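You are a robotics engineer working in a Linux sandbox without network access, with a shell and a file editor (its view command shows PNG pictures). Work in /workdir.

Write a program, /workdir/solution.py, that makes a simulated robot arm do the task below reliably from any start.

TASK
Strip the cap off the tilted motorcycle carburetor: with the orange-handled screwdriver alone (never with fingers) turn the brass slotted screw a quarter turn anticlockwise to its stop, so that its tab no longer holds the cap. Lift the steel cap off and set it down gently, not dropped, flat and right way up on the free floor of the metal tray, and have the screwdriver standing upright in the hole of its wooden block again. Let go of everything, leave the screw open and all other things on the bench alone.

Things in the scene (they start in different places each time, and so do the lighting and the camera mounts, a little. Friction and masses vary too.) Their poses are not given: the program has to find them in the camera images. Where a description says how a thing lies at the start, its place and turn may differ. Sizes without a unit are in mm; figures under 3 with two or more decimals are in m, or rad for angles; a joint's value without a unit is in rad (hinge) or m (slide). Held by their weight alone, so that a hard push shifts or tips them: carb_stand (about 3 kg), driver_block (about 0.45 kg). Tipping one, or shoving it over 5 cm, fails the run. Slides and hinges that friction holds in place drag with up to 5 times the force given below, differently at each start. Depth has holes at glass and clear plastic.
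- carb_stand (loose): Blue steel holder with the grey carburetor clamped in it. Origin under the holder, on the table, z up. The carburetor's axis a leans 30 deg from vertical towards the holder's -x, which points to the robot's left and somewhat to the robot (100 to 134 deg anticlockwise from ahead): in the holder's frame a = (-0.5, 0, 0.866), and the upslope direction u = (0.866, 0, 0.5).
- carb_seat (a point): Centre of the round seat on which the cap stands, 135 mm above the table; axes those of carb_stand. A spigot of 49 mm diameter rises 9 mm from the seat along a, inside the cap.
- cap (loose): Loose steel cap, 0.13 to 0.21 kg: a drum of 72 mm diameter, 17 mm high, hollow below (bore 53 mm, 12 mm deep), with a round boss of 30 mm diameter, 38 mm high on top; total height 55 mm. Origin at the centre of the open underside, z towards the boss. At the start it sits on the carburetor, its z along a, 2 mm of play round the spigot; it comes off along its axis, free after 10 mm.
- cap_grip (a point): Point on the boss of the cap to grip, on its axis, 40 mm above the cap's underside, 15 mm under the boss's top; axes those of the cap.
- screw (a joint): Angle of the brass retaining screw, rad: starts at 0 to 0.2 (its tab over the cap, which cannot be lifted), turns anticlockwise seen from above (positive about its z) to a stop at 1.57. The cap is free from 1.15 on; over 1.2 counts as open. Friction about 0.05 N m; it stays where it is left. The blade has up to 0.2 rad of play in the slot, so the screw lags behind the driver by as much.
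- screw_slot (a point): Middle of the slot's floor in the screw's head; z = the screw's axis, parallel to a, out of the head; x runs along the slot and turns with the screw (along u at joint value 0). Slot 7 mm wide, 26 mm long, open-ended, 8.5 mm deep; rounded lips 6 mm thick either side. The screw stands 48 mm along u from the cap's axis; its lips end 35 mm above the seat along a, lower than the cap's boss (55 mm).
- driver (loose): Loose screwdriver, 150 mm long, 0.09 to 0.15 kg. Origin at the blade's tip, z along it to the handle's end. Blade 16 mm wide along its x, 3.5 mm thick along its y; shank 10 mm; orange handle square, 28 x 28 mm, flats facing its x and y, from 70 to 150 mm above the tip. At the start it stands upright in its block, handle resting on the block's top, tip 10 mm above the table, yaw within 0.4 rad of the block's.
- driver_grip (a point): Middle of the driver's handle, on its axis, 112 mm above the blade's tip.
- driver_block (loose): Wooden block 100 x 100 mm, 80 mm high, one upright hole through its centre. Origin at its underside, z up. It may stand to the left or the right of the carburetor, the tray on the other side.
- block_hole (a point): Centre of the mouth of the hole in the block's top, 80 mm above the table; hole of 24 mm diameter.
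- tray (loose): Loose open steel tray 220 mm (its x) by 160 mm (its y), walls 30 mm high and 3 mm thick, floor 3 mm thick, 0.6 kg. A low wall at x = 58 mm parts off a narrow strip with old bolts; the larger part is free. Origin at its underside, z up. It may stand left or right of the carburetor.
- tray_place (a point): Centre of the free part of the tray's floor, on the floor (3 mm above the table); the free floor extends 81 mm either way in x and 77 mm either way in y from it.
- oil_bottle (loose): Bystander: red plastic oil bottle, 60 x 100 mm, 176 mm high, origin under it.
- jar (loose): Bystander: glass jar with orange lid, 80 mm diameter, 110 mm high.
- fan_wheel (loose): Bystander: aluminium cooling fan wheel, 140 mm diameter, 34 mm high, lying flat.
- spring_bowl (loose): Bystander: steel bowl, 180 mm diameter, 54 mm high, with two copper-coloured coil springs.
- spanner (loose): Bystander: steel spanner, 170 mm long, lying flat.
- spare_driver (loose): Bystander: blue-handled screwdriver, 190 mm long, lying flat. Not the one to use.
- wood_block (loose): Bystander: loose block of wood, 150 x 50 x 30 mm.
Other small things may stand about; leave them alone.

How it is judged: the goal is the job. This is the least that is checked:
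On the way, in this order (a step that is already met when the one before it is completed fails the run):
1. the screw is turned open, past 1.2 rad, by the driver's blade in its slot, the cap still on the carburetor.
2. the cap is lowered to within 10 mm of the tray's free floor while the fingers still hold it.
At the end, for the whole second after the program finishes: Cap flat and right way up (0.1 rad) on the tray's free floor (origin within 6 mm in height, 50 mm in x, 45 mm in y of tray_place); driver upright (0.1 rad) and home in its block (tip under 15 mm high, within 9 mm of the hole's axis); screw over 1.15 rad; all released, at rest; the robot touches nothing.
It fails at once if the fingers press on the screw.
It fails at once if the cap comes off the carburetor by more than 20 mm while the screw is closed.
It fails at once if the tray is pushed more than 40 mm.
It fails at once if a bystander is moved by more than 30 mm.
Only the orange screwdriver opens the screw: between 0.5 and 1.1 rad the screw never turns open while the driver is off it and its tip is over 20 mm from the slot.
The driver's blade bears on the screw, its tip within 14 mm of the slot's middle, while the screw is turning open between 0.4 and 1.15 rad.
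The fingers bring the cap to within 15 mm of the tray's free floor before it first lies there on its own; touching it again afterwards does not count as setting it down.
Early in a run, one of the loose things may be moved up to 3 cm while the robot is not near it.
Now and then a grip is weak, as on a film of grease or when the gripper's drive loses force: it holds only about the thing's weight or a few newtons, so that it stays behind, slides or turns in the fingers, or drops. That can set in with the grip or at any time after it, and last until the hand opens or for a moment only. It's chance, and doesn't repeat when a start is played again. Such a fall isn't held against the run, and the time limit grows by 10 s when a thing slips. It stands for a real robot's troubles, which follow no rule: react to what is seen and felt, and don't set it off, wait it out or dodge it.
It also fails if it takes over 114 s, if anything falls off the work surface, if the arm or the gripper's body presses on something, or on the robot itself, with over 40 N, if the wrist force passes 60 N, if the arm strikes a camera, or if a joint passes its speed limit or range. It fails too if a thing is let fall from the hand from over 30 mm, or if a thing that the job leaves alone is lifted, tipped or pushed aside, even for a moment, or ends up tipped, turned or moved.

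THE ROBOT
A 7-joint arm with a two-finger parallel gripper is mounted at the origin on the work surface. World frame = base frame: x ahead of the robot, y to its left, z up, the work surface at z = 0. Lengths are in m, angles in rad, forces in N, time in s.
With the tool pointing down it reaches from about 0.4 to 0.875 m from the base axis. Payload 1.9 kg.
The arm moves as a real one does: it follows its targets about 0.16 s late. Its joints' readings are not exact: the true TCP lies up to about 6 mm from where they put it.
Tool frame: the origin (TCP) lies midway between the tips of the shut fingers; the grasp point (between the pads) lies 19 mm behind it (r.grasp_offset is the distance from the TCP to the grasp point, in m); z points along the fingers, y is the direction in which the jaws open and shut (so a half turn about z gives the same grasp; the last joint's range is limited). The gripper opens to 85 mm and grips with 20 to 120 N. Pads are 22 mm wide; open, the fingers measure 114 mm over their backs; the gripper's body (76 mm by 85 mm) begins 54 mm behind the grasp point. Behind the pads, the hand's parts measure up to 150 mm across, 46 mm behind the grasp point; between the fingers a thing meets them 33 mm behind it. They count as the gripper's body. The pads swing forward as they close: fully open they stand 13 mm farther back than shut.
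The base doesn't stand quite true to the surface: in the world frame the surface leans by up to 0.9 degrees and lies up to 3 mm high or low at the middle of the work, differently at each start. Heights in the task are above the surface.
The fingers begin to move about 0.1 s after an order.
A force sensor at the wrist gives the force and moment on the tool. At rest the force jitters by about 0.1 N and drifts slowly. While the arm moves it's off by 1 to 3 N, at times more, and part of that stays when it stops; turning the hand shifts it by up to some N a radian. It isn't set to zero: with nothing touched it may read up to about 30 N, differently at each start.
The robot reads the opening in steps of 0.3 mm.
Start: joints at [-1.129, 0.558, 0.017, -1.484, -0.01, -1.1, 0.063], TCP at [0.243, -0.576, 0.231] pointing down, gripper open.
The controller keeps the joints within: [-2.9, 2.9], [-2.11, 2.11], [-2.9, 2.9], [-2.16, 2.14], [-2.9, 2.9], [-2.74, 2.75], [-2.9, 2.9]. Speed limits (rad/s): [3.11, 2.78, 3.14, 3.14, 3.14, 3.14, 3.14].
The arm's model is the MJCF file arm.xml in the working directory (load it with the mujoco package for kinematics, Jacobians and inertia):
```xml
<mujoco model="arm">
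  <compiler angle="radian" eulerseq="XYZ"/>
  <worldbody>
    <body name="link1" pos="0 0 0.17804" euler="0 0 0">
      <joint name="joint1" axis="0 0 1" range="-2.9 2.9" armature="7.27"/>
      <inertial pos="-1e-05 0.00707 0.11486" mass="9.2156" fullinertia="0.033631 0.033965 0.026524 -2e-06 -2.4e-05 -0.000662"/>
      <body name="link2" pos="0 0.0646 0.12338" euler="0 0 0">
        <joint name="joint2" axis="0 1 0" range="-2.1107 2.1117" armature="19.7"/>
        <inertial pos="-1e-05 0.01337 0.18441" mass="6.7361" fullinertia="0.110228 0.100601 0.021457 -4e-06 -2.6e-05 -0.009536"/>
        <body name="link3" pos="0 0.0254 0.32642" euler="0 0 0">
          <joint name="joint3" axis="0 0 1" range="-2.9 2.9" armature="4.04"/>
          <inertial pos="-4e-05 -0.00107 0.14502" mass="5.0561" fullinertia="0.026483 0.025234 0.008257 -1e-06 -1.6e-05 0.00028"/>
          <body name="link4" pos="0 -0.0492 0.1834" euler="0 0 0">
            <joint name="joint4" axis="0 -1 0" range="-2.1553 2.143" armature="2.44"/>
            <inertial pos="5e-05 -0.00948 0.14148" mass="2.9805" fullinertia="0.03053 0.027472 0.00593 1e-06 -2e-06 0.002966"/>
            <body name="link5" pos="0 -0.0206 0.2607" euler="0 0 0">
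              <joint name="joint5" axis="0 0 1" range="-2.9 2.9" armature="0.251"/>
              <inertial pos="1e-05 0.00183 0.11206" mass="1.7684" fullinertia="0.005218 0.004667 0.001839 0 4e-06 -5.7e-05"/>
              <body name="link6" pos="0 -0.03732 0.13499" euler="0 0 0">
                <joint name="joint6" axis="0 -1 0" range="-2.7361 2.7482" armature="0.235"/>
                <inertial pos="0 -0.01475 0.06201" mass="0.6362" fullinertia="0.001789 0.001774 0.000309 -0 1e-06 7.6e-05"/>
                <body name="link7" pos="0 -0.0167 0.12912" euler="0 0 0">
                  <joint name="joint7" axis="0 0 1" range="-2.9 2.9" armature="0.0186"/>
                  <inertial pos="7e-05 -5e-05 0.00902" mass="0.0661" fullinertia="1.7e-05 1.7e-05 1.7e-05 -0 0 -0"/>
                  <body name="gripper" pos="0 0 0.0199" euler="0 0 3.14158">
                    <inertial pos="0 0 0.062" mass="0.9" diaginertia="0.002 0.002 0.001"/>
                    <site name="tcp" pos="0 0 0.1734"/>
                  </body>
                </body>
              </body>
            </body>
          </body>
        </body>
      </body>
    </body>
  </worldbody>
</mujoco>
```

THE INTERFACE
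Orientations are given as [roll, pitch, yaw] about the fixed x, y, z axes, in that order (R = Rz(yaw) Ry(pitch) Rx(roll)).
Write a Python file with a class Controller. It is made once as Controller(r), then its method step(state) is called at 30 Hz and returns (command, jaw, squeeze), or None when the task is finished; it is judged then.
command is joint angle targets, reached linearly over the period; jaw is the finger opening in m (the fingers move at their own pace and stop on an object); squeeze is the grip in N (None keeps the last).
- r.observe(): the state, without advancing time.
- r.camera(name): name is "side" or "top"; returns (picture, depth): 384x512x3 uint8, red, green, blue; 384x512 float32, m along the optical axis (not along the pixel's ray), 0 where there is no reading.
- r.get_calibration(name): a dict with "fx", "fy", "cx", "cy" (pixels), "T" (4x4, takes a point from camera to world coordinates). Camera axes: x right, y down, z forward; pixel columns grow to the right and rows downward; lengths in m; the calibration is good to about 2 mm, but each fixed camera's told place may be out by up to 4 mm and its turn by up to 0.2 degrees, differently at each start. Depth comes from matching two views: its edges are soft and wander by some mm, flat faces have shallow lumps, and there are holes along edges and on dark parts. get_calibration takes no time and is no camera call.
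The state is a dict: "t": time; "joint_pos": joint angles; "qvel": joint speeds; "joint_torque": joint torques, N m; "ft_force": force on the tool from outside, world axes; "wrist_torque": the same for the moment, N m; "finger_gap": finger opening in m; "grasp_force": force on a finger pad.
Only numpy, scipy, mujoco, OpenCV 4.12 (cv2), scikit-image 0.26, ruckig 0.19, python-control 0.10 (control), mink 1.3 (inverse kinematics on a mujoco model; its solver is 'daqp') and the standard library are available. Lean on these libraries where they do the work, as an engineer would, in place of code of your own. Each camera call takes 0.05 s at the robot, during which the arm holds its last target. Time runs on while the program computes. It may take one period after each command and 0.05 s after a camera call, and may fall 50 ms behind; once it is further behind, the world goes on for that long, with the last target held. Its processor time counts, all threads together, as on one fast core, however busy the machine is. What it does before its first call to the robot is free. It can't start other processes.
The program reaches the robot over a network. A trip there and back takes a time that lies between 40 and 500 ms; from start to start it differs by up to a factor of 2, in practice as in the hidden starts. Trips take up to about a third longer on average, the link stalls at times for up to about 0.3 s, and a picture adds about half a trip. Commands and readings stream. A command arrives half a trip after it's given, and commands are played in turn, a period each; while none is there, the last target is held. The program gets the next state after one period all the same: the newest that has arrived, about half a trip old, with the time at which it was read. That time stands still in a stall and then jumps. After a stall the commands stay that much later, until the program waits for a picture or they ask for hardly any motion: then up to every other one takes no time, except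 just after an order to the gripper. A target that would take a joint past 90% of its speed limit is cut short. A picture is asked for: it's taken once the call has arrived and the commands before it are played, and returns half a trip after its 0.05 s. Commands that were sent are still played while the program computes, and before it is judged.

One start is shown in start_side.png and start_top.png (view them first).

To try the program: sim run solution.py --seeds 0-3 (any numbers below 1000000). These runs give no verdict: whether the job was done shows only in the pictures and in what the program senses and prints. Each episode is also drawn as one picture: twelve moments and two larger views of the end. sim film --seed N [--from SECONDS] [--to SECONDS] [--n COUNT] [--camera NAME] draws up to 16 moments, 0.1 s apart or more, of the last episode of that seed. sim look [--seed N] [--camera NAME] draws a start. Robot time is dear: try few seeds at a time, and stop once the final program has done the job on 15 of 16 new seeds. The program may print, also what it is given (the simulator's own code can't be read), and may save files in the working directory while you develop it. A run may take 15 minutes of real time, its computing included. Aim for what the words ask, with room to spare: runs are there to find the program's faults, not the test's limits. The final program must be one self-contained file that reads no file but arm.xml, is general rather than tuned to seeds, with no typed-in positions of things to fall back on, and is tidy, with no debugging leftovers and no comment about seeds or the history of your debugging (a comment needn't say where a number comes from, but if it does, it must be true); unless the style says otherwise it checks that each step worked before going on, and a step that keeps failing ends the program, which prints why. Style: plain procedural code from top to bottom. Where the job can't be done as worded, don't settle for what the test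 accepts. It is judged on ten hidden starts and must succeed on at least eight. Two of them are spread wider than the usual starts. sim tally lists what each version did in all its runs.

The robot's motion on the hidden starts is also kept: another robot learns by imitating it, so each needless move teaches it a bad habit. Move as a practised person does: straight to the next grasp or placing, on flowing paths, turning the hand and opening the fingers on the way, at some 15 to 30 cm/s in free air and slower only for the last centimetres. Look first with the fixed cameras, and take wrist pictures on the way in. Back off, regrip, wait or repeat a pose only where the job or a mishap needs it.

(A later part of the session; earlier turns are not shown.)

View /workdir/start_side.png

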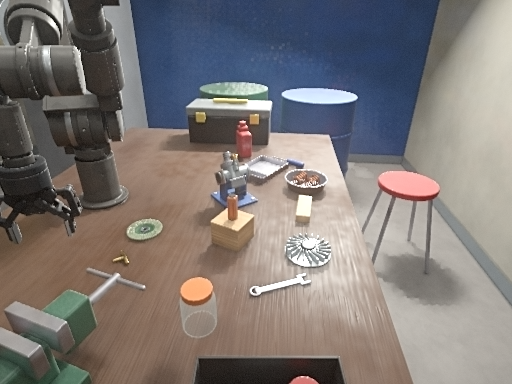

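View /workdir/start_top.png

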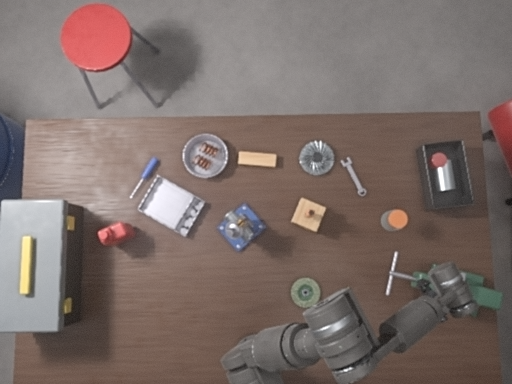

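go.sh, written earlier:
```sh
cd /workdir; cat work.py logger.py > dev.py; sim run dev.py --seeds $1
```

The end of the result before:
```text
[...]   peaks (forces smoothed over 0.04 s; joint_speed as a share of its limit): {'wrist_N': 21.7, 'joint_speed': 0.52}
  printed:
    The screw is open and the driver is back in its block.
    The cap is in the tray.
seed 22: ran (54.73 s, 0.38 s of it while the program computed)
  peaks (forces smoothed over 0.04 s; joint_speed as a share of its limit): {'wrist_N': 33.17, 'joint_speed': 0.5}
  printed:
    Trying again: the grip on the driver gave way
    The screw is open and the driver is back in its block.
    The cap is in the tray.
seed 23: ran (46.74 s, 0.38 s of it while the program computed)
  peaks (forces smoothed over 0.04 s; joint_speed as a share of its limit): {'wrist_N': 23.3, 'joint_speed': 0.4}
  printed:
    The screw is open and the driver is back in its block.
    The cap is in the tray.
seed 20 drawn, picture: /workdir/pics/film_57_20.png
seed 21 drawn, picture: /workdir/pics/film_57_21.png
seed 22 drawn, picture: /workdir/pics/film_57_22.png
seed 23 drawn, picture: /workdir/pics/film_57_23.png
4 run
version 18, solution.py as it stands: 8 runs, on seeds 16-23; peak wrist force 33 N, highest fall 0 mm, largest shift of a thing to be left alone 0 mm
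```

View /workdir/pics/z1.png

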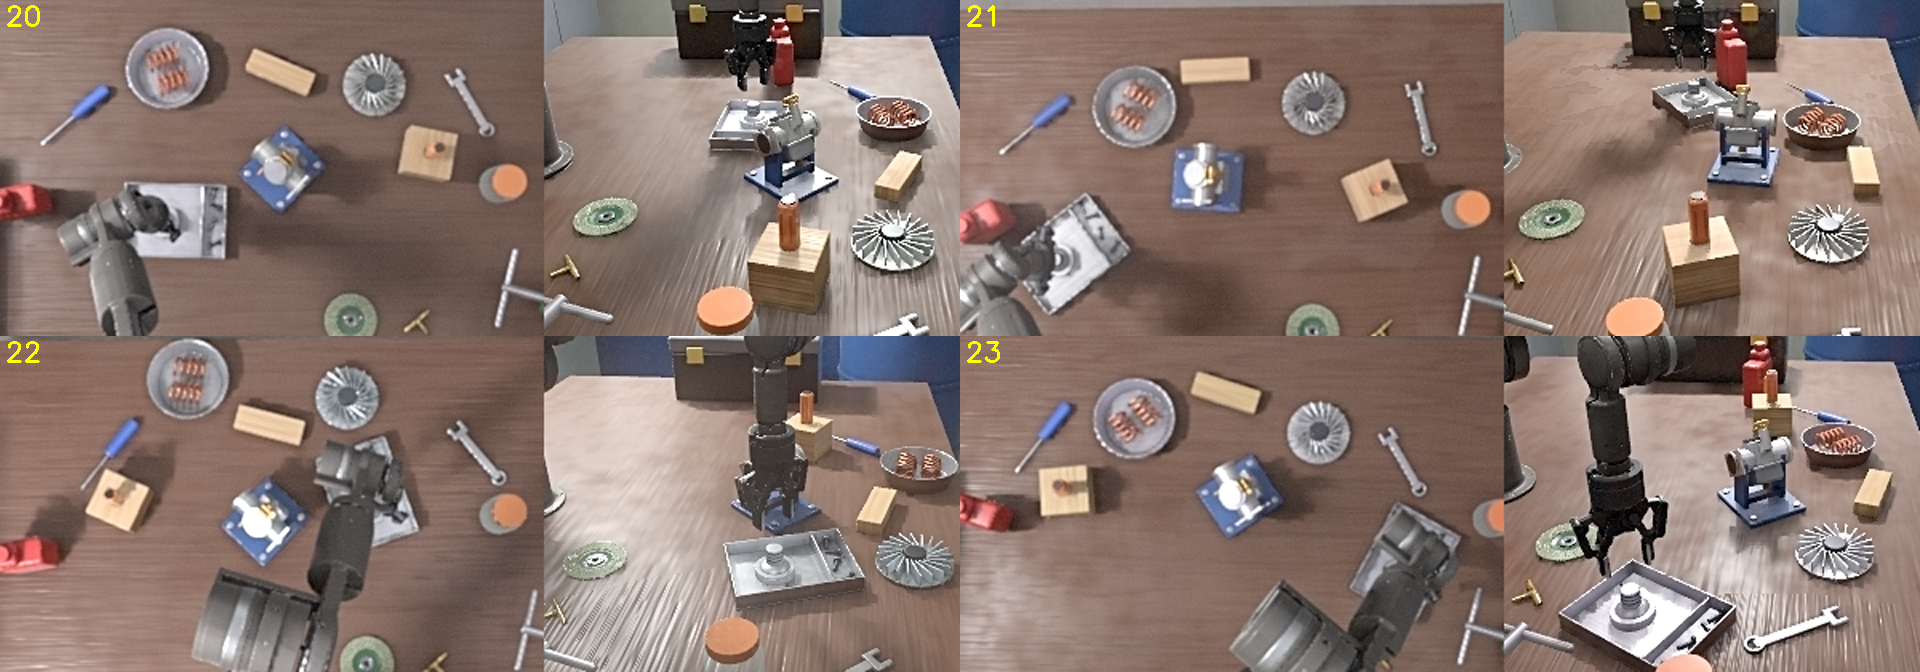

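```bash
cd /workdir && sim run solution.py --seeds 24-27; python ends.py 24 25 26 27; sim tally | tail -1
```

View /workdir/pics/z1.png

```text
seed 24: ran (49.41 s, 0.38 s of it while the program computed)
  peaks (forces smoothed over 0.04 s; joint_speed as a share of its limit): {'wrist_N': 38.55, 'joint_speed': 0.79}
  printed:
    The screw is open and the driver is back in its block.
    Trying again: the cap does not come off
    The cap is in the tray.
seed 25: ran (43.56 s, 0.37 s of it while the program computed)
  peaks (forces smoothed over 0.04 s; joint_speed as a share of its limit): {'wrist_N': 28.24, 'joint_speed': 0.52}
  printed:
    The screw is open and the driver is back in its block.
    The cap is in the tray.
seed 26: ran (45.27 s, 0.38 s of it while the program computed)
  peaks (forces smoothed over 0.04 s; joint_speed as a share of its limit): {'wrist_N': 22.73, 'joint_speed': 0.39}
  printed:
    The screw is open and the driver is back in its block.
    The cap is in the tray.
seed 27: ran (77.9 s, 0.49 s of it while the program computed)
  peaks (forces smoothed over 0.04 s; joint_speed as a share of its limit): {'wrist_N': 25.95, 'joint_speed': 0.32}
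  printed:
    Trying again: the grip on the driver gave way
    Trying again: the screw stands at 0.1 rad
    The screw is open and the driver is back in its block.
    The cap is in the tray.
seed 24 drawn, picture: /workdir/pics/film_61_24.png
seed 25 drawn, picture: /workdir/pics/film_61_25.png
seed 26 drawn, picture: /workdir/pics/film_61_26.png
seed 27 drawn, picture: /workdir/pics/film_61_27.png
4 run
version 18, solution.py as it stands: 12 runs, on seeds 16-27; peak wrist force 38 N, highest fall 0 mm, largest shift of a thing to be left alone 0 mm
```

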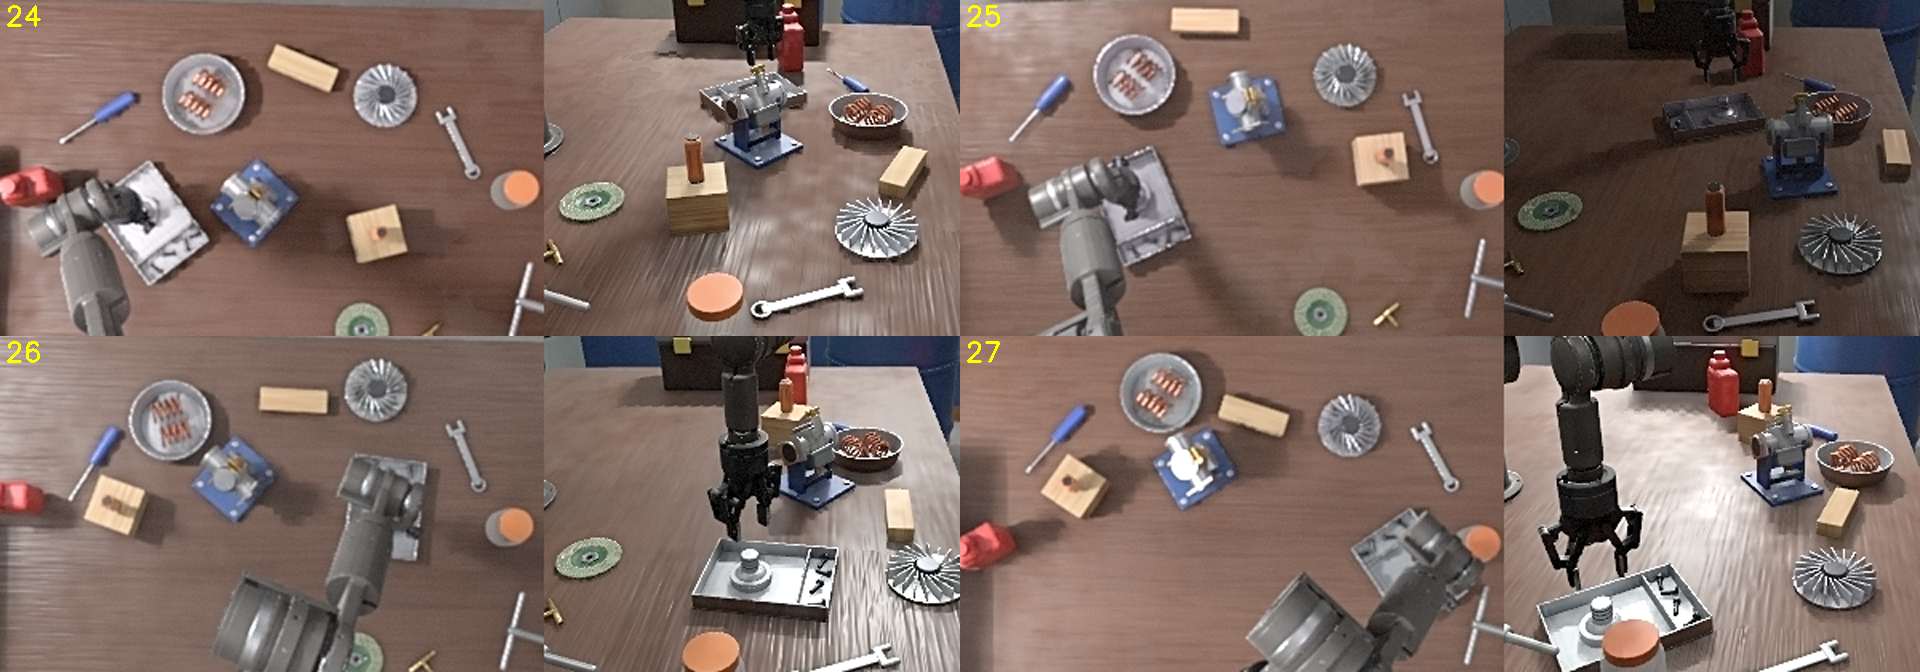

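```bash
cd /workdir && sim film --seed 27 --from 20 --to 62 --n 16 --camera top; sh go.sh 24; sh go.sh 27
```

```text
picture: /workdir/pics/part_2_27.png
seed 24: ran (44.32 s, 0.42 s of it while the program computed)
  peaks (forces smoothed over 0.04 s; joint_speed as a share of its limit): {'wrist_N': 35.63, 'joint_speed': 0.79}
  printed:
    log data/run_39559.pk
    [ 0.517  0.046 -0.738] [ 0.452 -0.212  0.268] [ 0.467  0.278 -2.465]
    handle moved [1.  0.2] hand [-1.3 -8.3]
    c1 [-4.8  3. ] 0.41
    gap 0.027248
    blob 59 617
    stand [-0.1  0.3  0.2]
    block [0.1 0.1 4.4]
    tray [-0.7 -0.2 -7.6]
    shift [-5.1 -2.3 -0. ]
    contact [ 0.7 -0.2  3.7] [-0.2  0.4  0. ]
    turn 1.91 1.84 0.3 0.1
    stand [ 1.2 -1.9  8.2]
    block None
    tray [ 0.5  0.1 11. ]
    slot 1.65 0.46 0.06 0.45
    home vs pick [ 0.1  1.2 -0. ]
    hole None [0. 0. 0.]
    home [0.2 0.3 0.3]
    The screw is open and the driver is back in its block.
    gap 0.028820000000000002
    cap force [ -2.2  -4.7 -25.3]
    tray [-0. -0.  1.] 0.028820000000000002
    The cap is in the tray.
    stand [-1.6  1.4 -0.2]
    block [ 0.7 -2.  -9.2]
    tray None
seed 24 drawn, picture: /workdir/pics/film_62_24.png
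1 run
seed 27: ran (46.9 s, 0.38 s of it while the program computed)
  peaks (forces smoothed over 0.04 s; joint_speed as a share of its limit): {'wrist_N': 22.59, 'joint_speed': 0.33}
  printed:
    log data/run_06071.pk
    [ 0.653  0.094 -1.104] [ 0.606  0.343 -0.557] [ 0.44  -0.396  0.615]
    handle moved [2.  0.8] hand [7.8 1.8]
    c1 [ 4.8 -1.1] 0.15
    gap 0.027248
    blob 46 577
    stand [-0.  -0.4 -1.8]
    block None
    tray [-0.   0.2 -0.2]
    shift [ 4.6 -1.1 -0. ]
    contact [ 0.5  0.4 -3.3] [-0.4  4.1 -0. ]
    turn 2.04 1.95 0.28 0.08
    stand [ -2.2  -3.7 120.9]
    block [-0.2 -0.3  2.5]
    tray [ 0.1 -0.1  0.2]
    slot 1.55 0.35 -0.03 0.35
    home vs pick [ 0.  -0.9 -0. ]
    hole None [-0.  0. -0.]
    home [ 0.4 -0.8  0.3]
    The screw is open and the driver is back in its block.
    gap 0.029082000000000004
    cap force [  1.9   5.  -11.9]
    tray [-0.1 -0.1 -0.8] 0.028820000000000002
    The cap is in the tray.
    stand [ 0.2 -0.5 -4.4]
    block [ 0.2  0.4 -0.5]
    tray None
seed 27 drawn, picture: /workdir/pics/film_63_27.png
1 run
```

View /workdir/pics/part_2_27.png

```bash
cd /workdir && python pk.py 39559 06071; cat > t12.py <<'E'
import sys
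from off import *
for n in sys.argv[1:]:
    L=setup(n); S=L['steps']; idx=[i for i,s in enumerate(S) if 'pick_cap/grip' in s['where']]
    z=S[idx[0]]; R0=z['crot']; p0=z['cpos']; print(n)
    for s in S[idx[0]-3:idx[0]+70:3]:
        pos,R=tool_pose(s['joint_pos'])
        print('%.1f'%s['t'],s['where'][9:],'F',np.round((s['ft_force']-z['ft_force'])@R0,1),'cmd',np.round((s['cpos']-p0)@R0*1000,1),'act',np.round((pos-p0)@R0*1000,1),round(s['finger_gap']*1000,1),round(s['grasp_force']))
E
python t12.py 39559 06071
```

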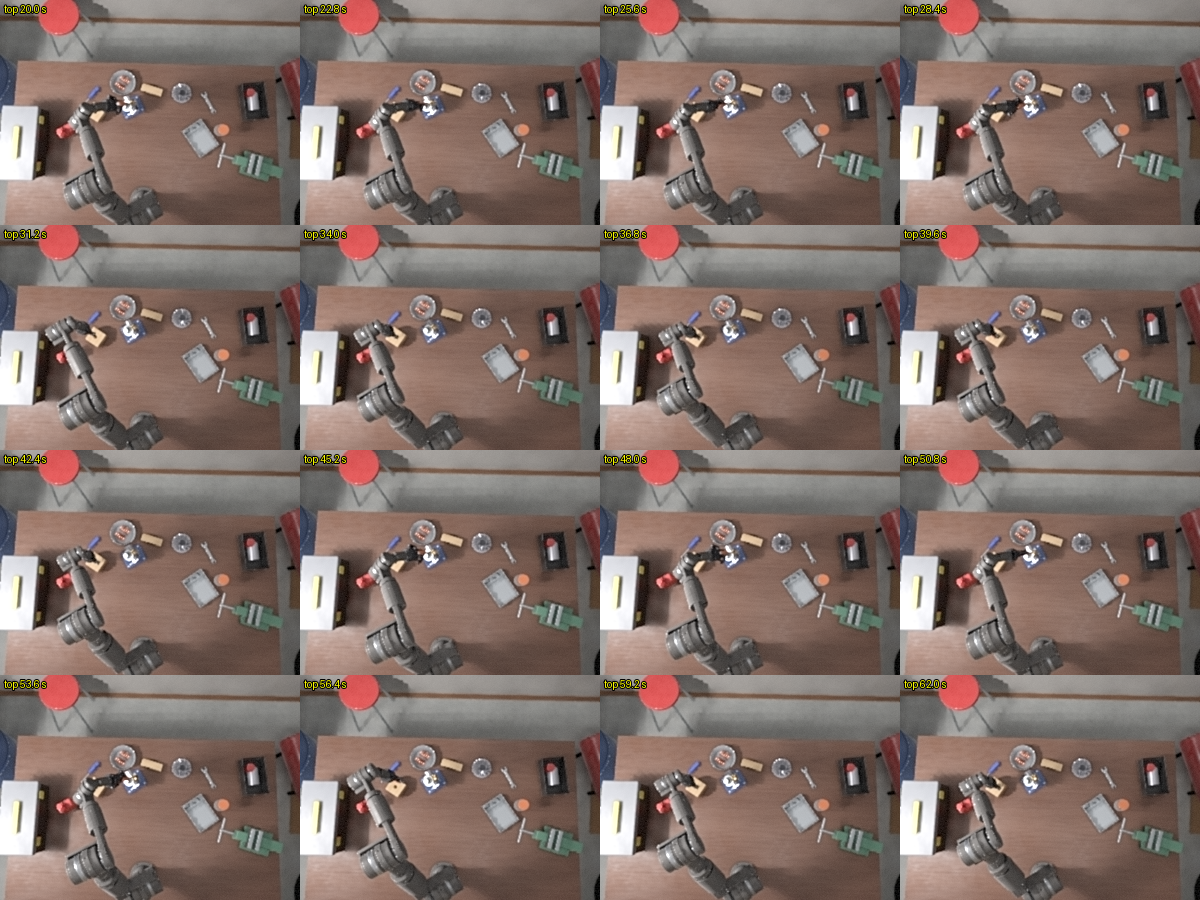

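```text
39559
      0.0  3.2 F  2.3 qv 0.53 open_screw/pick_driver/move
      3.2  0.1 F  2.0 qv 0.46 open_screw/pick_driver/wait
      3.4  2.5 F  2.2 qv 0.34 open_screw/pick_driver
      5.9  0.1 F  1.9 qv 0.06 open_screw/pick_driver/wait
      6.0  0.4 F  2.3 qv 0.06 open_screw/pick_driver/grip
      6.4  2.7 F 18.8 qv 2.49 open_screw/carry_to_screw/move
      9.2  0.2 F  1.8 qv 0.75 open_screw/carry_to_screw/wait
      9.4  1.4 F  1.6 qv 0.23 open_screw/insert_blade/lower_blade/move
     10.8  3.8 F  1.6 qv 0.19 open_screw/insert_blade/lower_blade/press
     14.7  4.8 F 37.8 qv 0.58 open_screw/turn_screw
     19.5  0.8 F  6.6 qv 0.32 open_screw/turn_screw/move
     20.4  4.2 F  8.5 qv 1.05 open_screw/return_driver/enter_hole/move
     24.6  2.0 F  2.2 qv 0.11 open_screw/return_driver/enter_hole/press
     26.7  1.0 F  2.4 qv 0.23 open_screw/return_driver/move
     27.7  1.3 F  2.4 qv 0.23 open_screw/return_driver/press
     29.1  0.5 F 16.5 qv 0.03 open_screw/return_driver/release
     29.6  4.0 F  3.8 qv 1.04 move_cap/pick_cap/move
     33.6  0.1 F  3.0 qv 0.28 move_cap/pick_cap/wait
     33.7  0.5 F  3.7 qv 0.20 move_cap/pick_cap/grip
     34.3  1.2 F 27.6 qv 0.05 move_cap/pick_cap
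     35.5  2.5 F 10.1 qv 0.92 move_cap/place_cap
     38.0  2.1 F  3.5 qv 0.29 move_cap/place_cap/press
     40.2  0.4 F 14.0 qv 0.02 move_cap/place_cap/release
     40.6  0.8 F  3.6 qv 0.29 move_cap/place_cap/move
     41.5  0.3 F  3.4 qv 0.30 wait
     41.8  0.0 F  3.5 qv 0.12 
06071
      0.0  5.5 F  2.3 qv 0.62 open_screw/pick_driver/move
      5.5  0.1 F  1.6 qv 0.22 open_screw/pick_driver/wait
      5.7  2.4 F  2.2 qv 0.22 open_screw/pick_driver
      8.2  0.1 F  2.0 qv 0.03 open_screw/pick_driver/wait
      8.2  0.5 F  1.9 qv 0.04 open_screw/pick_driver/grip
      8.8  2.5 F  9.2 qv 0.71 open_screw/carry_to_screw/move
     11.4  0.2 F  0.7 qv 0.46 open_screw/carry_to_screw/wait
     11.6  1.4 F  0.6 qv 0.14 open_screw/insert_blade/lower_blade/move
     13.0  2.4 F  7.1 qv 0.10 open_screw/insert_blade/lower_blade/press
     15.5  5.8 F 23.4 qv 0.58 open_screw/turn_screw
     21.3  0.9 F 10.5 qv 0.40 open_screw/turn_screw/move
     22.2  4.4 F  7.4 qv 0.80 open_screw/return_driver/enter_hole/move
     26.6  2.0 F  2.1 qv 0.09 open_screw/return_driver/enter_hole/press
     28.6  1.2 F  2.0 qv 0.18 open_screw/return_driver/move
     29.8  1.2 F  2.1 qv 0.12 open_screw/return_driver/press
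     31.1  0.5 F 11.4 qv 0.03 open_screw/return_driver/release
     31.6  2.5 F  3.4 qv 1.00 move_cap/pick_cap/move
     34.1  0.1 F  1.2 qv 0.23 move_cap/pick_cap/wait
     34.2  0.6 F  4.3 qv 0.18 move_cap/pick_cap/grip
     34.8  1.0 F 19.0 qv 0.06 move_cap/pick_cap
     35.9  4.2 F  3.4 qv 1.00 move_cap/place_cap
     40.1  2.7 F  2.3 qv 0.32 move_cap/place_cap/press
     42.9  0.4 F 12.6 qv 0.01 move_cap/place_cap/release
     43.3  0.9 F  1.6 qv 0.27 move_cap/place_cap/move
     44.2  0.3 F  2.1 qv 0.29 wait
     44.5  0.0 F  0.9 qv 0.11 
39559
33.6 pick_cap/wait F [ 0.1  0.5 -0.1] cmd [0. 0. 0.] act [  0.9   7.1 -25. ] 55.0 0
33.7 pick_cap/grip F [0. 0. 0.] cmd [0. 0. 0.] act [  0.2   4.6 -15.6] 55.0 0
33.8 pick_cap/grip F [0.2 0.6 0.5] cmd [0. 0. 0.] act [-1.2  1.3 -7.5] 55.0 0
33.9 pick_cap/grip F [-0.3  0.8  0.1] cmd [0. 0. 0.] act [-2.3 -0.3 -3.6] 55.0 0
34.0 pick_cap/grip F [-0.   0.1  0.1] cmd [0. 0. 0.] act [-2.8 -1.1 -1.8] 55.0 0
34.1 pick_cap/grip F [0.1 0.5 0.1] cmd [0. 0. 0.] act [-1.7 -0.6 -0.8] 51.4 0
34.2 pick_cap/grip F [0.  0.2 0.1] cmd [0. 0. 0.] act [-1.  -0.1 -0.6] 38.0 0
34.3 pick_cap F [ -3.1  -4.2 -27.5] cmd [ 0.1  0.  -0.8] act [-0.8 -0.2 -0.5] 28.8 43
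34.4 pick_cap F [ -3.3  -4.3 -25.1] cmd [ 0.3  0.  -2. ] act [-0.8 -0.2 -0.5] 28.8 43
34.5 pick_cap F [ -3.3  -4.3 -25. ] cmd [ 0.5  0.  -3.2] act [-0.8 -0.2 -0.5] 28.8 43
34.6 pick_cap F [ -3.2  -4.4 -25. ] cmd [ 0.7  0.  -4.4] act [-0.8 -0.2 -0.5] 28.8 43
34.7 pick_cap F [ -3.2  -4.4 -24.9] cmd [ 0.8  0.  -5.5] act [-0.8 -0.3 -0.5] 28.8 43
34.8 pick_cap F [-1.8  0.  -2.3] cmd [ 1.   0.  -6.7] act [-0.7 -0.5 -0.7] 28.8 44
34.9 pick_cap F [-2.8 -0.8  2. ] cmd [ 1.2  0.  -7.9] act [-0.1 -1.2 -1.3] 28.8 44
35.0 pick_cap F [-5.8 -1.5  2.7] cmd [ 1.4  0.  -9.1] act [ 0.2 -1.3 -2.5] 28.8 45
35.1 pick_cap F [-6.9 -2.3  3. ] cmd [  1.5   0.  -10.3] act [ 0.2 -1.2 -3.3] 28.8 45
35.2 pick_cap F [-7.2 -2.1  3.4] cmd [  1.7   0.  -11.5] act [ 0.5 -1.1 -4.3] 28.8 45
35.3 pick_cap F [-7.6 -2.2  3.3] cmd [  1.8   0.  -12.3] act [ 0.9 -1.  -4.8] 28.8 45
35.4 pick_cap F [-7.5 -2.   3.5] cmd [  2.    0.  -13.4] act [ 1.4 -0.8 -5.7] 28.8 45
35.5 pick_cap F [-7.6 -2.2  3.5] cmd [  2.2   0.  -14.6] act [ 1.7 -0.8 -6.7] 28.8 45
35.6 place_cap F [-7.8 -2.1  3.2] cmd [  2.3   0.  -15.1] act [ 2.1 -0.7 -8. ] 28.8 45
35.7 place_cap F [-7.6 -1.9  3.5] cmd [  2.7   0.  -18.4] act [ 2.4 -0.7 -8.9] 28.8 45
35.8 place_cap F [-7.7 -1.6  3.3] cmd [  3.8   0.  -25.8] act [ 2.6 -0.6 -9.7] 28.8 45
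35.9 place_cap F [0.5 0.3 1.2] cmd [  5.5   0.5 -35.2] act [  3.5  -0.1 -11.1] 28.8 45
35.9 place_cap F [0.6 0.4 1.2] cmd [  9.    3.8 -44.7] act [  3.8   0.3 -11.8] 28.8 45
06071
34.1 pick_cap/wait F [-0.5 -0.9  0. ] cmd [0. 0. 0.] act [ -2.4  -4.3 -37.7] 55.0 0
34.2 pick_cap/grip F [0. 0. 0.] cmd [0. 0. 0.] act [ -1.6  -2.1 -23.5] 55.0 0
34.3 pick_cap/grip F [-0.4 -0.7  0. ] cmd [0. 0. 0.] act [ -0.4  -0.7 -11.8] 55.0 0
34.4 pick_cap/grip F [-0.  -0.5  0.6] cmd [0. 0. 0.] act [-0.2 -0.5 -7.3] 55.0 0
34.5 pick_cap/grip F [-0.3 -1.   0.1] cmd [0. 0. 0.] act [ 0.1 -0.2 -2.7] 55.0 0
34.6 pick_cap/grip F [-0.3 -0.6  0.2] cmd [0. 0. 0.] act [ 0.2 -0.  -0.9] 55.0 0
34.7 pick_cap/grip F [-0.2 -0.5  0.1] cmd [0. 0. 0.] act [ 0.3 -0.1 -0.5] 46.6 0
34.8 pick_cap/grip F [ 0.1  3.7 -0.6] cmd [0. 0. 0.] act [ 0.3 -0.1 -0.4] 31.7 0
34.9 pick_cap F [  1.5   4.6 -15.3] cmd [-0.2  0.  -1.2] act [ 0.4 -0.1 -0.5] 28.8 45
35.0 pick_cap F [  1.7   4.5 -14.3] cmd [-0.4  0.  -2.4] act [ 0.4 -0.1 -0.5] 28.8 45
35.1 pick_cap F [  1.6   4.6 -14.3] cmd [-0.5  0.  -3.6] act [ 0.5 -0.1 -0.5] 28.8 45
35.2 pick_cap F [  1.6   4.5 -14.3] cmd [-0.7  0.  -4.7] act [ 0.4 -0.1 -0.5] 28.8 45
35.3 pick_cap F [  0.8   0.8 -12. ] cmd [-0.9  0.  -5.9] act [ 0.4 -0.1 -0.6] 28.8 45
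35.4 pick_cap F [-1.6 -1.5 -2.9] cmd [-1.1  0.  -7.1] act [ 0.5  0.  -0.6] 28.8 44
35.5 pick_cap F [-1.  -0.6  1.8] cmd [-1.2  0.  -8.3] act [ 1.3  1.1 -0.9] 28.8 44
35.6 pick_cap F [-1.  -0.3  1.7] cmd [-1.4  0.  -9.5] act [ 1.4  1.5 -2.1] 28.8 44
35.7 pick_cap F [-1.4  0.1  1.8] cmd [ -1.6   0.  -10.7] act [ 0.6  1.5 -4. ] 28.8 44
35.8 pick_cap F [-0.9 -0.3  1.6] cmd [ -1.8   0.  -11.9] act [ 0.4  0.1 -6.3] 28.8 44
35.9 place_cap F [0.2 0.2 1.9] cmd [ -1.8   0.  -12.4] act [ 0.2  0.1 -7.3] 28.8 44
36.0 place_cap F [0.8 0.5 1.9] cmd [ -1.3   0.  -14.4] act [-0.1  0.3 -8.5] 28.8 44
36.1 place_cap F [-1.2 -0.6  1.1] cmd [  0.2   0.  -20.8] act [-0.4  0.2 -9.5] 28.8 44
36.2 place_cap F [-0.9 -0.5  1.5] cmd [  2.9   0.  -32.2] act [ -0.9  -0.  -10.8] 28.8 44
36.3 place_cap F [-1.1 -0.8  1.5] cmd [  6.3   0.  -46.4] act [ -1.    0.1 -11.8] 28.8 44
36.4 place_cap F [-1.1 -0.6  1.8] cmd [ 10.5   1.4 -60.3] act [ -0.9   0.3 -12.8] 28.8 44
36.5 place_cap F [-1.5 -0.3  2.3] cmd [ 17.    6.8 -71. ] act [ -0.    0.8 -16.5] 28.8 44
```

```bash
cd /workdir && cat > t13.py <<'E'
from off import *
L=setup('39559')
for s in L['steps']:
    if 7<s['t']<9.6 and L['steps'].index(s)%6==0 if False else False: pass
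for i,s in enumerate(L['steps']):
    if 6.8<s['t']<9.6 and i%6==0: print(round(s['t'],1),np.round(s['cq'],2),np.round(s['qvel'],1))
scene.slope=np.zeros(2); scene.up=UP; scene.offset=np.zeros(3); bot.r.grasp_offset=.0187
rng=np.random.default_rng(0); res=[]
def run(*legs):
    m=0; e=0
    for p,r in route(*legs):
        q=bot.q; command(p,r); m=max(m,(abs(bot.q-q)/DT/[3.11,2.78,3.14,3.14,3.14,3.14,3.14]).max()); e=max(e,np.linalg.norm(tool_pose(bot.q)[0]-bot.pos))
    return m,e
for k in range(150):
    sg=rng.choice([-1,1])
    scene.stand=np.array([rng.uniform(.44,.70),rng.uniform(-.16,.16),rng.uniform(-2,-.6)])
    scene.block=np.array([rng.uniform(.38,.62),sg*rng.uniform(.21,.42),rng.uniform(-.75,.75)])
    scene.tray=np.array([rng.uniform(.4,.6),-sg*rng.uniform(.22,.42),0])
    bot.q=np.array([-1.129,.558,.017,-1.484,-.01,-1.1,.063]); bot.pos,bot.rot=tool_pose(bot.q); bot.tool=np.array([0,0,.1033])
    home=on_table(scene.block[:2],.01); r0=nearest_grasp(home,UP,heading(scene.block[2]))
    o=[run((home+.085*UP,r0,FAST),(home,r0,NEAR))]
    slot,axis,along=slot_pose(); rot=nearest_grasp(slot,axis,along,1.9); over=slot+.036*axis
    o.append(run((aimed()+.05*UP,r0,.15),(aimed()+UP*((over-aimed())[2]-.03),r0,FAST),(over+.02*axis,rot,FAST),(over,rot,NEAR),(slot,rot,.03)))
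    q6=bot.q[5]
    o.append(run((slot,turn(axis,2.1)@rot,NEAR)))
    clear=slot+.05*axis; hover=home+.095*UP
    o.append(run((clear,bot.rot,.15),(hover+UP*((clear-hover)[2]-.03),r0,FAST),(hover,r0,FAST),(home,r0,NEAR)))
    bot.tool=np.array([0,0,.0243]); seat,axis,u=carb_frame(); rot=nearest_grasp(seat,axis,u); over=seat+.075*axis
    o.append(run((aimed()+UP*(over-aimed())[2],r0,.2),(over+.015*axis,rot,FAST),(seat,rot,.15)))
    pl=tray_place(); lv=hand_rot(UP,rot[:,0]); c=seat+.045*axis
    o.append(run((c,rot,.15),(pl+UP*((c-pl)[2]-.02),lv,FAST),(pl,lv,.2)))
    o=np.array(o); res.append(o[:,0].max())
    if o[:,0].max()>.8 or o[:,1].max()>.001: print(np.round(scene.stand,2),np.round(scene.block,2),np.round(o[:,0],2),np.round(o[:,1]*1000,1),round(q6,2))
print(np.percentile(res,[50,90,97]))
E
python t13.py
```

```text
6.9 [-0.39  0.45  0.   -1.9   0.02 -0.79 -0.67] [ 0.  0.  0. -0.  0.  0. -0.]
7.2 [-0.39  0.39  0.   -1.86  0.02 -0.89 -0.67] [-0.  -0.1  0.   0.1  0.  -0.2 -0. ]
7.3 [-0.39  0.34  0.   -1.81  0.02 -0.99 -0.66] [ 0.  -0.2  0.   0.1 -0.  -0.3 -0. ]
7.5 [-0.36  0.27 -0.   -1.8   0.02 -1.03 -0.57] [-0.  -0.3 -0.   0.2 -0.  -0.5 -0. ]
7.8 [-0.26  0.18 -0.   -1.89 -0.   -0.95 -0.33] [ 0.  -0.3  0.   0.3  0.  -0.5  0. ]
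8.0 [-0.1   0.09 -0.   -2.   -0.09 -0.84  0.04] [ 0.1 -0.3 -0.   0.1  0.  -0.2  0.4]
8.1 [ 0.1   0.04  0.   -2.08 -0.25 -0.77  0.52] [ 0.4 -0.4  0.  -0.3  0.   0.3  1. ]
8.4 [ 0.4   0.05 -0.08 -2.11 -0.46 -0.77  1.04] [ 0.8 -0.4  0.  -0.5 -0.4  0.5  1.7]
8.6 [ 0.57  0.09 -0.07 -2.11 -0.61 -0.84  1.46] [ 1.  -0.3 -0.  -0.4 -0.8  0.4  2.2]
8.7 [ 0.61  0.12 -0.05 -2.1  -0.66 -0.87  1.62] [ 1.3 -0.1 -0.2 -0.2 -1.   0.1  2.5]
9.0 [ 0.59  0.13 -0.04 -2.12 -0.68 -0.84  1.64] [ 1.   0.2 -0.   0.  -0.7 -0.3  2. ]
9.1 [ 0.6   0.14 -0.06 -2.12 -0.68 -0.83  1.64] [ 0.5  0.2  0.   0.  -0.4 -0.3  1.3]
9.3 [ 0.6   0.14 -0.06 -2.12 -0.68 -0.83  1.64] [-0.   0.1  0.1 -0.  -0.2 -0.   0.3]
[ 0.52 -0.02 -1.96] [ 0.41 -0.35  0.22] [0.21 0.26 0.32 8.53 0.51 0.55] [  0.    0.    0.  153.9 105.8  84.5] -1.4
[ 0.53 -0.03 -0.75] [ 0.43  0.34 -0.62] [2.9  3.22 0.3  0.29 0.67 0.53] [89.1 81.7  0.   0.   0.   0. ] -0.62
[ 0.47  0.04 -0.7 ] [ 0.49 -0.41 -0.  ] [0.18 1.02 0.3  0.47 0.61 0.68] [0.  0.  0.  0.  0.  0.1] -0.63
[ 0.68 -0.07 -1.25] [ 0.49  0.41 -0.69] [2.93 3.11 0.3  0.23 0.13 0.36] [127.8 110.1   0.    0.    0.    0. ] -1.05
[ 0.53 -0.02 -0.65] [ 0.51  0.26 -0.39] [0.21 0.55 0.3  0.27 1.03 0.56] [0.  0.  0.  0.  0.  0.1] -0.54
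[ 0.68 -0.15 -0.85] [ 0.48  0.38 -0.74] [3.19 2.87 0.3  0.15 0.17 0.52] [119.8 130.1   0.    0.    0.    0. ] -0.68
[ 0.51  0.06 -0.68] [ 0.41 -0.39 -0.66] [0.15 1.05 0.41 0.69 0.39 0.35] [0. 0. 0. 0. 0. 0.] -1.58
[ 0.44  0.09 -0.63] [ 0.52  0.28 -0.47] [0.21 1.03 0.3  0.42 1.43 0.62] [0.  0.  0.  0.  0.  0.1] -0.63
[ 0.46 -0.14 -0.78] [ 0.53 -0.31 -0.5 ] [0.15 1.88 0.3  0.61 0.84 0.94] [ 0.   0.   0.   0.1 13.9 13.9] -0.43
[ 0.62  0.13 -0.85] [ 0.42  0.37 -0.62] [2.9  3.54 0.3  0.33 0.25 0.39] [99.6 99.6  0.   0.   0.   0. ] -0.96
[ 0.48 -0.07 -0.98] [ 0.52 -0.4  -0.08] [0.16 0.8  0.3  0.36 0.56 0.41] [0.  0.  0.  0.  0.  0.1] -0.7
[ 0.59  0.05 -1.75] [ 0.49  0.42 -0.73] [2.87 2.87 0.3  0.3  0.26 0.34] [142.2 110.1   0.    0.    0.    0. ] -1.43
[ 0.48 -0.07 -1.05] [0.55 0.35 0.4 ] [0.21 0.34 0.3  0.18 0.9  0.62] [0. 0. 0. 0. 0. 0.] -0.78
[ 0.58  0.1  -1.21] [ 0.41  0.34 -0.49] [2.88 3.32 0.3  0.33 0.32 0.34] [66.1 66.4  0.   0.   0.   0. ] -1.15
[ 0.62 -0.04 -0.72] [ 0.58  0.39 -0.59] [2.87 3.5  0.3  0.27 0.25 0.53] [83.8 91.9  0.   0.   0.   0. ] -0.66
[ 0.66 -0.08 -0.68] [ 0.41  0.37 -0.72] [2.5  8.6  0.3  0.18 0.23 0.15] [126.5 175.7  39.7 139.5 111.   89.1] -2.7
[ 0.69 -0.06 -0.94] [ 0.45  0.37 -0.72] [2.87 4.01 0.3  0.2  0.16 0.38] [118.3 120.7   0.    0.    0.    0. ] -0.84
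[ 0.45 -0.12 -0.83] [ 0.54 -0.42  0.38] [0.21 1.63 0.3  0.76 0.9  0.94] [ 0.   0.   0.   0.1 11.4 11.4] -0.47
[ 0.45 -0.08 -1.24] [0.59 0.35 0.16] [0.2  0.3  0.3  0.19 0.87 0.6 ] [0. 0. 0. 0. 0. 0.] -0.89
[ 0.53 -0.05 -0.66] [ 0.42 -0.23 -0.29] [0.18 0.92 0.3  0.24 0.45 0.56] [0.  0.  0.  0.  0.  0.1] -0.5
[ 0.5  -0.12 -0.89] [ 0.42 -0.28 -0.73] [0.17 0.97 0.3  0.27 0.49 0.58] [0.  0.  0.  0.  0.  0.1] -0.56
[0.54330865 1.02481846 3.41800166]
```

```bash
cd /workdir && python - <<'E'
from ed import *
between("def route(*legs):","def brake():",'''def route(*legs):
    """Poses, one per period, along legs (point, rot, speed) that overlap so as to round the corners."""
    origin = point, rot = aimed(), bot.rot
    parts, clock, last, wrist = [], 0.0, 0.0, bot.q[6]
    for goal, goal_rot, speed in legs:
        twist = Rotation.from_matrix(goal_rot @ rot.T).as_rotvec()
        wrist += np.arctan2(goal[1], goal[0]) - np.arctan2(point[1], point[0])
        if np.linalg.norm(twist) > 2 and abs(wrist - twist[2]) > np.pi:
            twist -= 2 * np.pi * unit(twist)  # the short way round would wind the last joint past its range
        wrist -= twist[2]
        path = timing(np.linalg.norm(goal - point), np.linalg.norm(twist), speed)
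        start = clock - min(0.55, 0.6 * last, 0.6 * path.duration)
        parts.append((start, path, goal - point, twist))
        clock, last, point, rot = start + path.duration, path.duration, goal, goal_rot
    t, pace = 0.0, 1.0
    while t < clock:
        t += pace * DT
        (point, rot), before = origin, bot.q
        for start, path, shift, twist in parts:
            done = path.at_time(np.clip(t - start, 0, path.duration))[0][0]
            point, rot = point + done * shift, turn(twist, done) @ rot
        yield point, rot
        # Slow down wherever a joint would have to hurry.
        hurry = abs(bot.q - before).max() / (JOINT_SPEED * DT)
        pace = np.clip(pace / max(hurry, 0.95), 0.2, 1.0)


''')
rep("GENTLE = 0.27, 0.10, 0.005, 0.0025\n","GENTLE = 0.27, 0.10, 0.005, 0.0025\nJOINT_SPEED = 1.8\n")
rep("wrist = solve_ik(point - rot @ bot.tool, rot, 20, [])[6]\n","wrist = (solve_ik(point - rot @ bot.tool, rot, 20, [])[6] + np.pi) % (2 * np.pi) - np.pi\n")
save()
E
sed -i 's/range(150)/range(500)/; s/^for i,s in enumerate(L/for i,s in enumerate([] and L/' t13.py; python t13.py; python - <<'E'
from off import *
import glob,io,contextlib
for f in glob.glob('data/run_*.pk'):
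    try: setup(f[9:14]); print(np.round(scene.stand,2),np.round(scene.block,2))
    except Exception as e: pass
E
```

```text
[ 0.47  0.04 -0.7 ] [ 0.49 -0.41 -0.  ] [0.18 0.95 0.3  0.47 0.61 0.61] [0.  0.  0.  0.  0.  0.1] -0.63
[ 0.53 -0.02 -0.65] [ 0.51  0.26 -0.39] [0.21 0.55 0.3  0.27 1.03 0.56] [0.  0.  0.  0.  0.  0.1] -0.54
[ 0.44  0.09 -0.63] [ 0.52  0.28 -0.47] [0.21 0.95 0.3  0.42 1.34 0.62] [0.  0.  0.  0.  0.  0.1] -0.63
[ 0.46 -0.14 -0.78] [ 0.53 -0.31 -0.5 ] [0.15 1.57 0.3  0.6  0.6  0.77] [ 0.   0.   0.   0.1 13.9 13.9] -0.43
[ 0.48 -0.07 -1.05] [0.55 0.35 0.4 ] [0.21 0.34 0.3  0.18 0.85 0.61] [0. 0. 0. 0. 0. 0.] -0.78
[ 0.45 -0.12 -0.83] [ 0.54 -0.42  0.38] [0.21 0.97 0.3  0.65 0.81 0.89] [ 0.   0.   0.   0.1 11.4 11.4] -0.47
[ 0.45 -0.08 -1.24] [0.59 0.35 0.16] [0.2  0.3  0.3  0.19 0.86 0.6 ] [0. 0. 0. 0. 0. 0.] -0.89
[ 0.44 -0.15 -0.61] [0.44 0.22 0.19] [0.46 0.79 0.3  0.67 3.12 2.87] [ 0.   0.   0.   0.1 82.4 79.4] -0.46
[ 0.44 -0.12 -0.87] [ 0.46  0.33 -0.67] [0.43 0.58 0.3  0.53 0.76 0.81] [ 0.   0.   0.   0.1 10.  10. ] -0.49
[ 0.46 -0.1  -0.62] [ 0.61  0.21 -0.63] [0.19 1.19 0.3  0.68 3.07 3.  ] [ 0.   0.   0.   0.1 44.9 41.5] -0.42
[ 0.44  0.08 -0.65] [ 0.58  0.38 -0.04] [0.21 0.87 0.3  0.41 1.16 0.61] [0.  0.  0.  0.  0.  0.1] -0.65
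[ 0.45 -0.05 -0.83] [ 0.49  0.23 -0.7 ] [0.22 0.97 0.3  0.52 1.04 0.63] [0.  0.  0.  0.1 0.  0.1] -0.54
[ 0.47 -0.09 -0.72] [0.41 0.26 0.61] [0.57 0.6  0.3  0.6  0.62 0.91] [ 0.   0.   0.   0.1 10.5 10.5] -0.44
[ 0.56 -0.02 -1.96] [ 0.43  0.36 -0.58] [0.51 0.86 0.59 0.31 0.26 0.35] [ 0.  12.2  7.4  0.   0.   0. ] -2.7
[ 0.46 -0.06 -0.63] [ 0.39  0.4  -0.33] [0.57 0.6  0.3  0.58 0.78 0.61] [ 0.   0.   0.   0.1 17.6 17.6] -0.45
[ 0.45 -0.04 -0.79] [ 0.41 -0.21 -0.03] [0.18 0.97 0.3  0.56 0.58 0.65] [0.  0.  0.  0.1 5.  5. ] -0.53
[ 0.49 -0.05 -0.71] [ 0.41 -0.39 -0.14] [0.18 0.88 0.3  0.46 0.51 0.6 ] [0.  0.  0.  0.  0.  0.1] -0.5
[ 0.44 -0.02 -0.71] [0.4  0.29 0.61] [0.6  0.64 0.3  0.67 0.63 0.65] [ 0.   0.   0.   0.1 10.2 10.2] -0.52
[ 0.46 -0.04 -0.77] [ 0.39 -0.39 -0.06] [0.21 0.83 0.3  0.6  0.56 0.65] [0.  0.  0.  0.  1.2 1.2] -0.52
[ 0.5  -0.13 -0.67] [0.53 0.29 0.  ] [0.21 0.71 0.3  0.44 0.81 0.61] [0.  0.  0.  0.  0.  0.1] -0.38
[ 0.51 -0.07 -0.66] [ 0.48 -0.38 -0.53] [0.14 0.93 0.3  0.36 0.51 0.6 ] [0.  0.  0.  0.  0.  0.1] -0.45
[ 0.45  0.   -0.78] [ 0.4  -0.3   0.62] [0.23 0.84 0.3  0.66 0.68 0.64] [0.  0.  0.  0.  0.  0.1] -0.59
[ 0.44 -0.02 -0.75] [0.55 0.28 0.09] [0.2  0.99 0.3  0.65 0.76 0.64] [0.  0.  0.  0.1 6.9 6.9] -0.54
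[ 0.52 -0.02 -0.71] [ 0.47  0.31 -0.55] [0.4  0.49 0.3  0.28 0.85 0.59] [0.  0.  0.  0.  0.  0.1] -0.59
[ 0.45 -0.02 -1.19] [0.59 0.39 0.45] [0.21 0.36 0.3  0.2  0.82 0.47] [0. 0. 0. 0. 0. 0.] -0.96
[ 0.67 -0.06 -1.91] [ 0.38  0.38 -0.37] [0.57 1.23 2.88 0.28 0.22 0.3 ] [ 0.  99.8 96.4  0.   0.   0. ] -2.7
[ 0.46 -0.12 -0.64] [0.4  0.39 0.73] [0.64 0.66 0.3  0.63 2.89 2.87] [ 0.   0.   0.   0.1 64.9 61.9] -0.42
[ 0.45 -0.02 -0.77] [ 0.4  -0.38  0.05] [0.21 1.12 0.3  0.64 0.61 0.67] [0.  0.  0.  0.  2.7 2.7] -0.55
[ 0.63 -0.12 -1.84] [ 0.46  0.42 -0.54] [0.5  0.91 2.87 0.27 0.17 0.37] [ 0.  97.1 97.   0.   0.   0. ] -2.7
[ 0.48  0.09 -0.6 ] [0.44 0.25 0.22] [0.46 0.56 0.3  0.28 0.61 0.6 ] [0.  0.  0.  0.  0.  4.3] -0.65
[ 0.45  0.02 -0.88] [ 0.56  0.41 -0.41] [0.21 0.53 0.3  0.29 0.95 0.62] [0.  0.  0.  0.  0.  0.1] -0.75
[0.53623763 0.65290612 0.95331641]
[ 0.6  -0.11 -1.03] [ 0.41 -0.21 -0.02]
[ 0.61  0.07 -0.92] [ 0.47 -0.28 -0.53]
[ 0.64 -0.12 -1.92] [ 0.57  0.26 -0.47]
[ 0.6   0.06 -1.55] [0.46 0.41 0.5 ]
[ 0.59  0.04 -1.19] [ 0.51 -0.34 -0.68]
[ 0.57  0.07 -1.6 ] [ 0.43 -0.23 -0.13]
[ 0.65  0.09 -1.1 ] [ 0.61  0.34 -0.56]
[ 0.56  0.1  -0.95] [ 0.51  0.35 -0.17]
[ 0.52  0.05 -0.74] [ 0.45 -0.21  0.27]
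[ 0.59  0.04 -0.82] [ 0.49  0.3  -0.08]
[ 0.62  0.04 -0.75] [ 0.48 -0.36 -0.32]
[ 0.56 -0.05 -1.05] [0.58 0.34 0.19]
[ 0.53 -0.01 -1.45] [ 0.42  0.31 -0.06]
[ 0.62 -0.04 -1.17] [ 0.42 -0.22  0.29]
[ 0.62  0.12 -1.02] [ 0.5  -0.28 -0.43]
```

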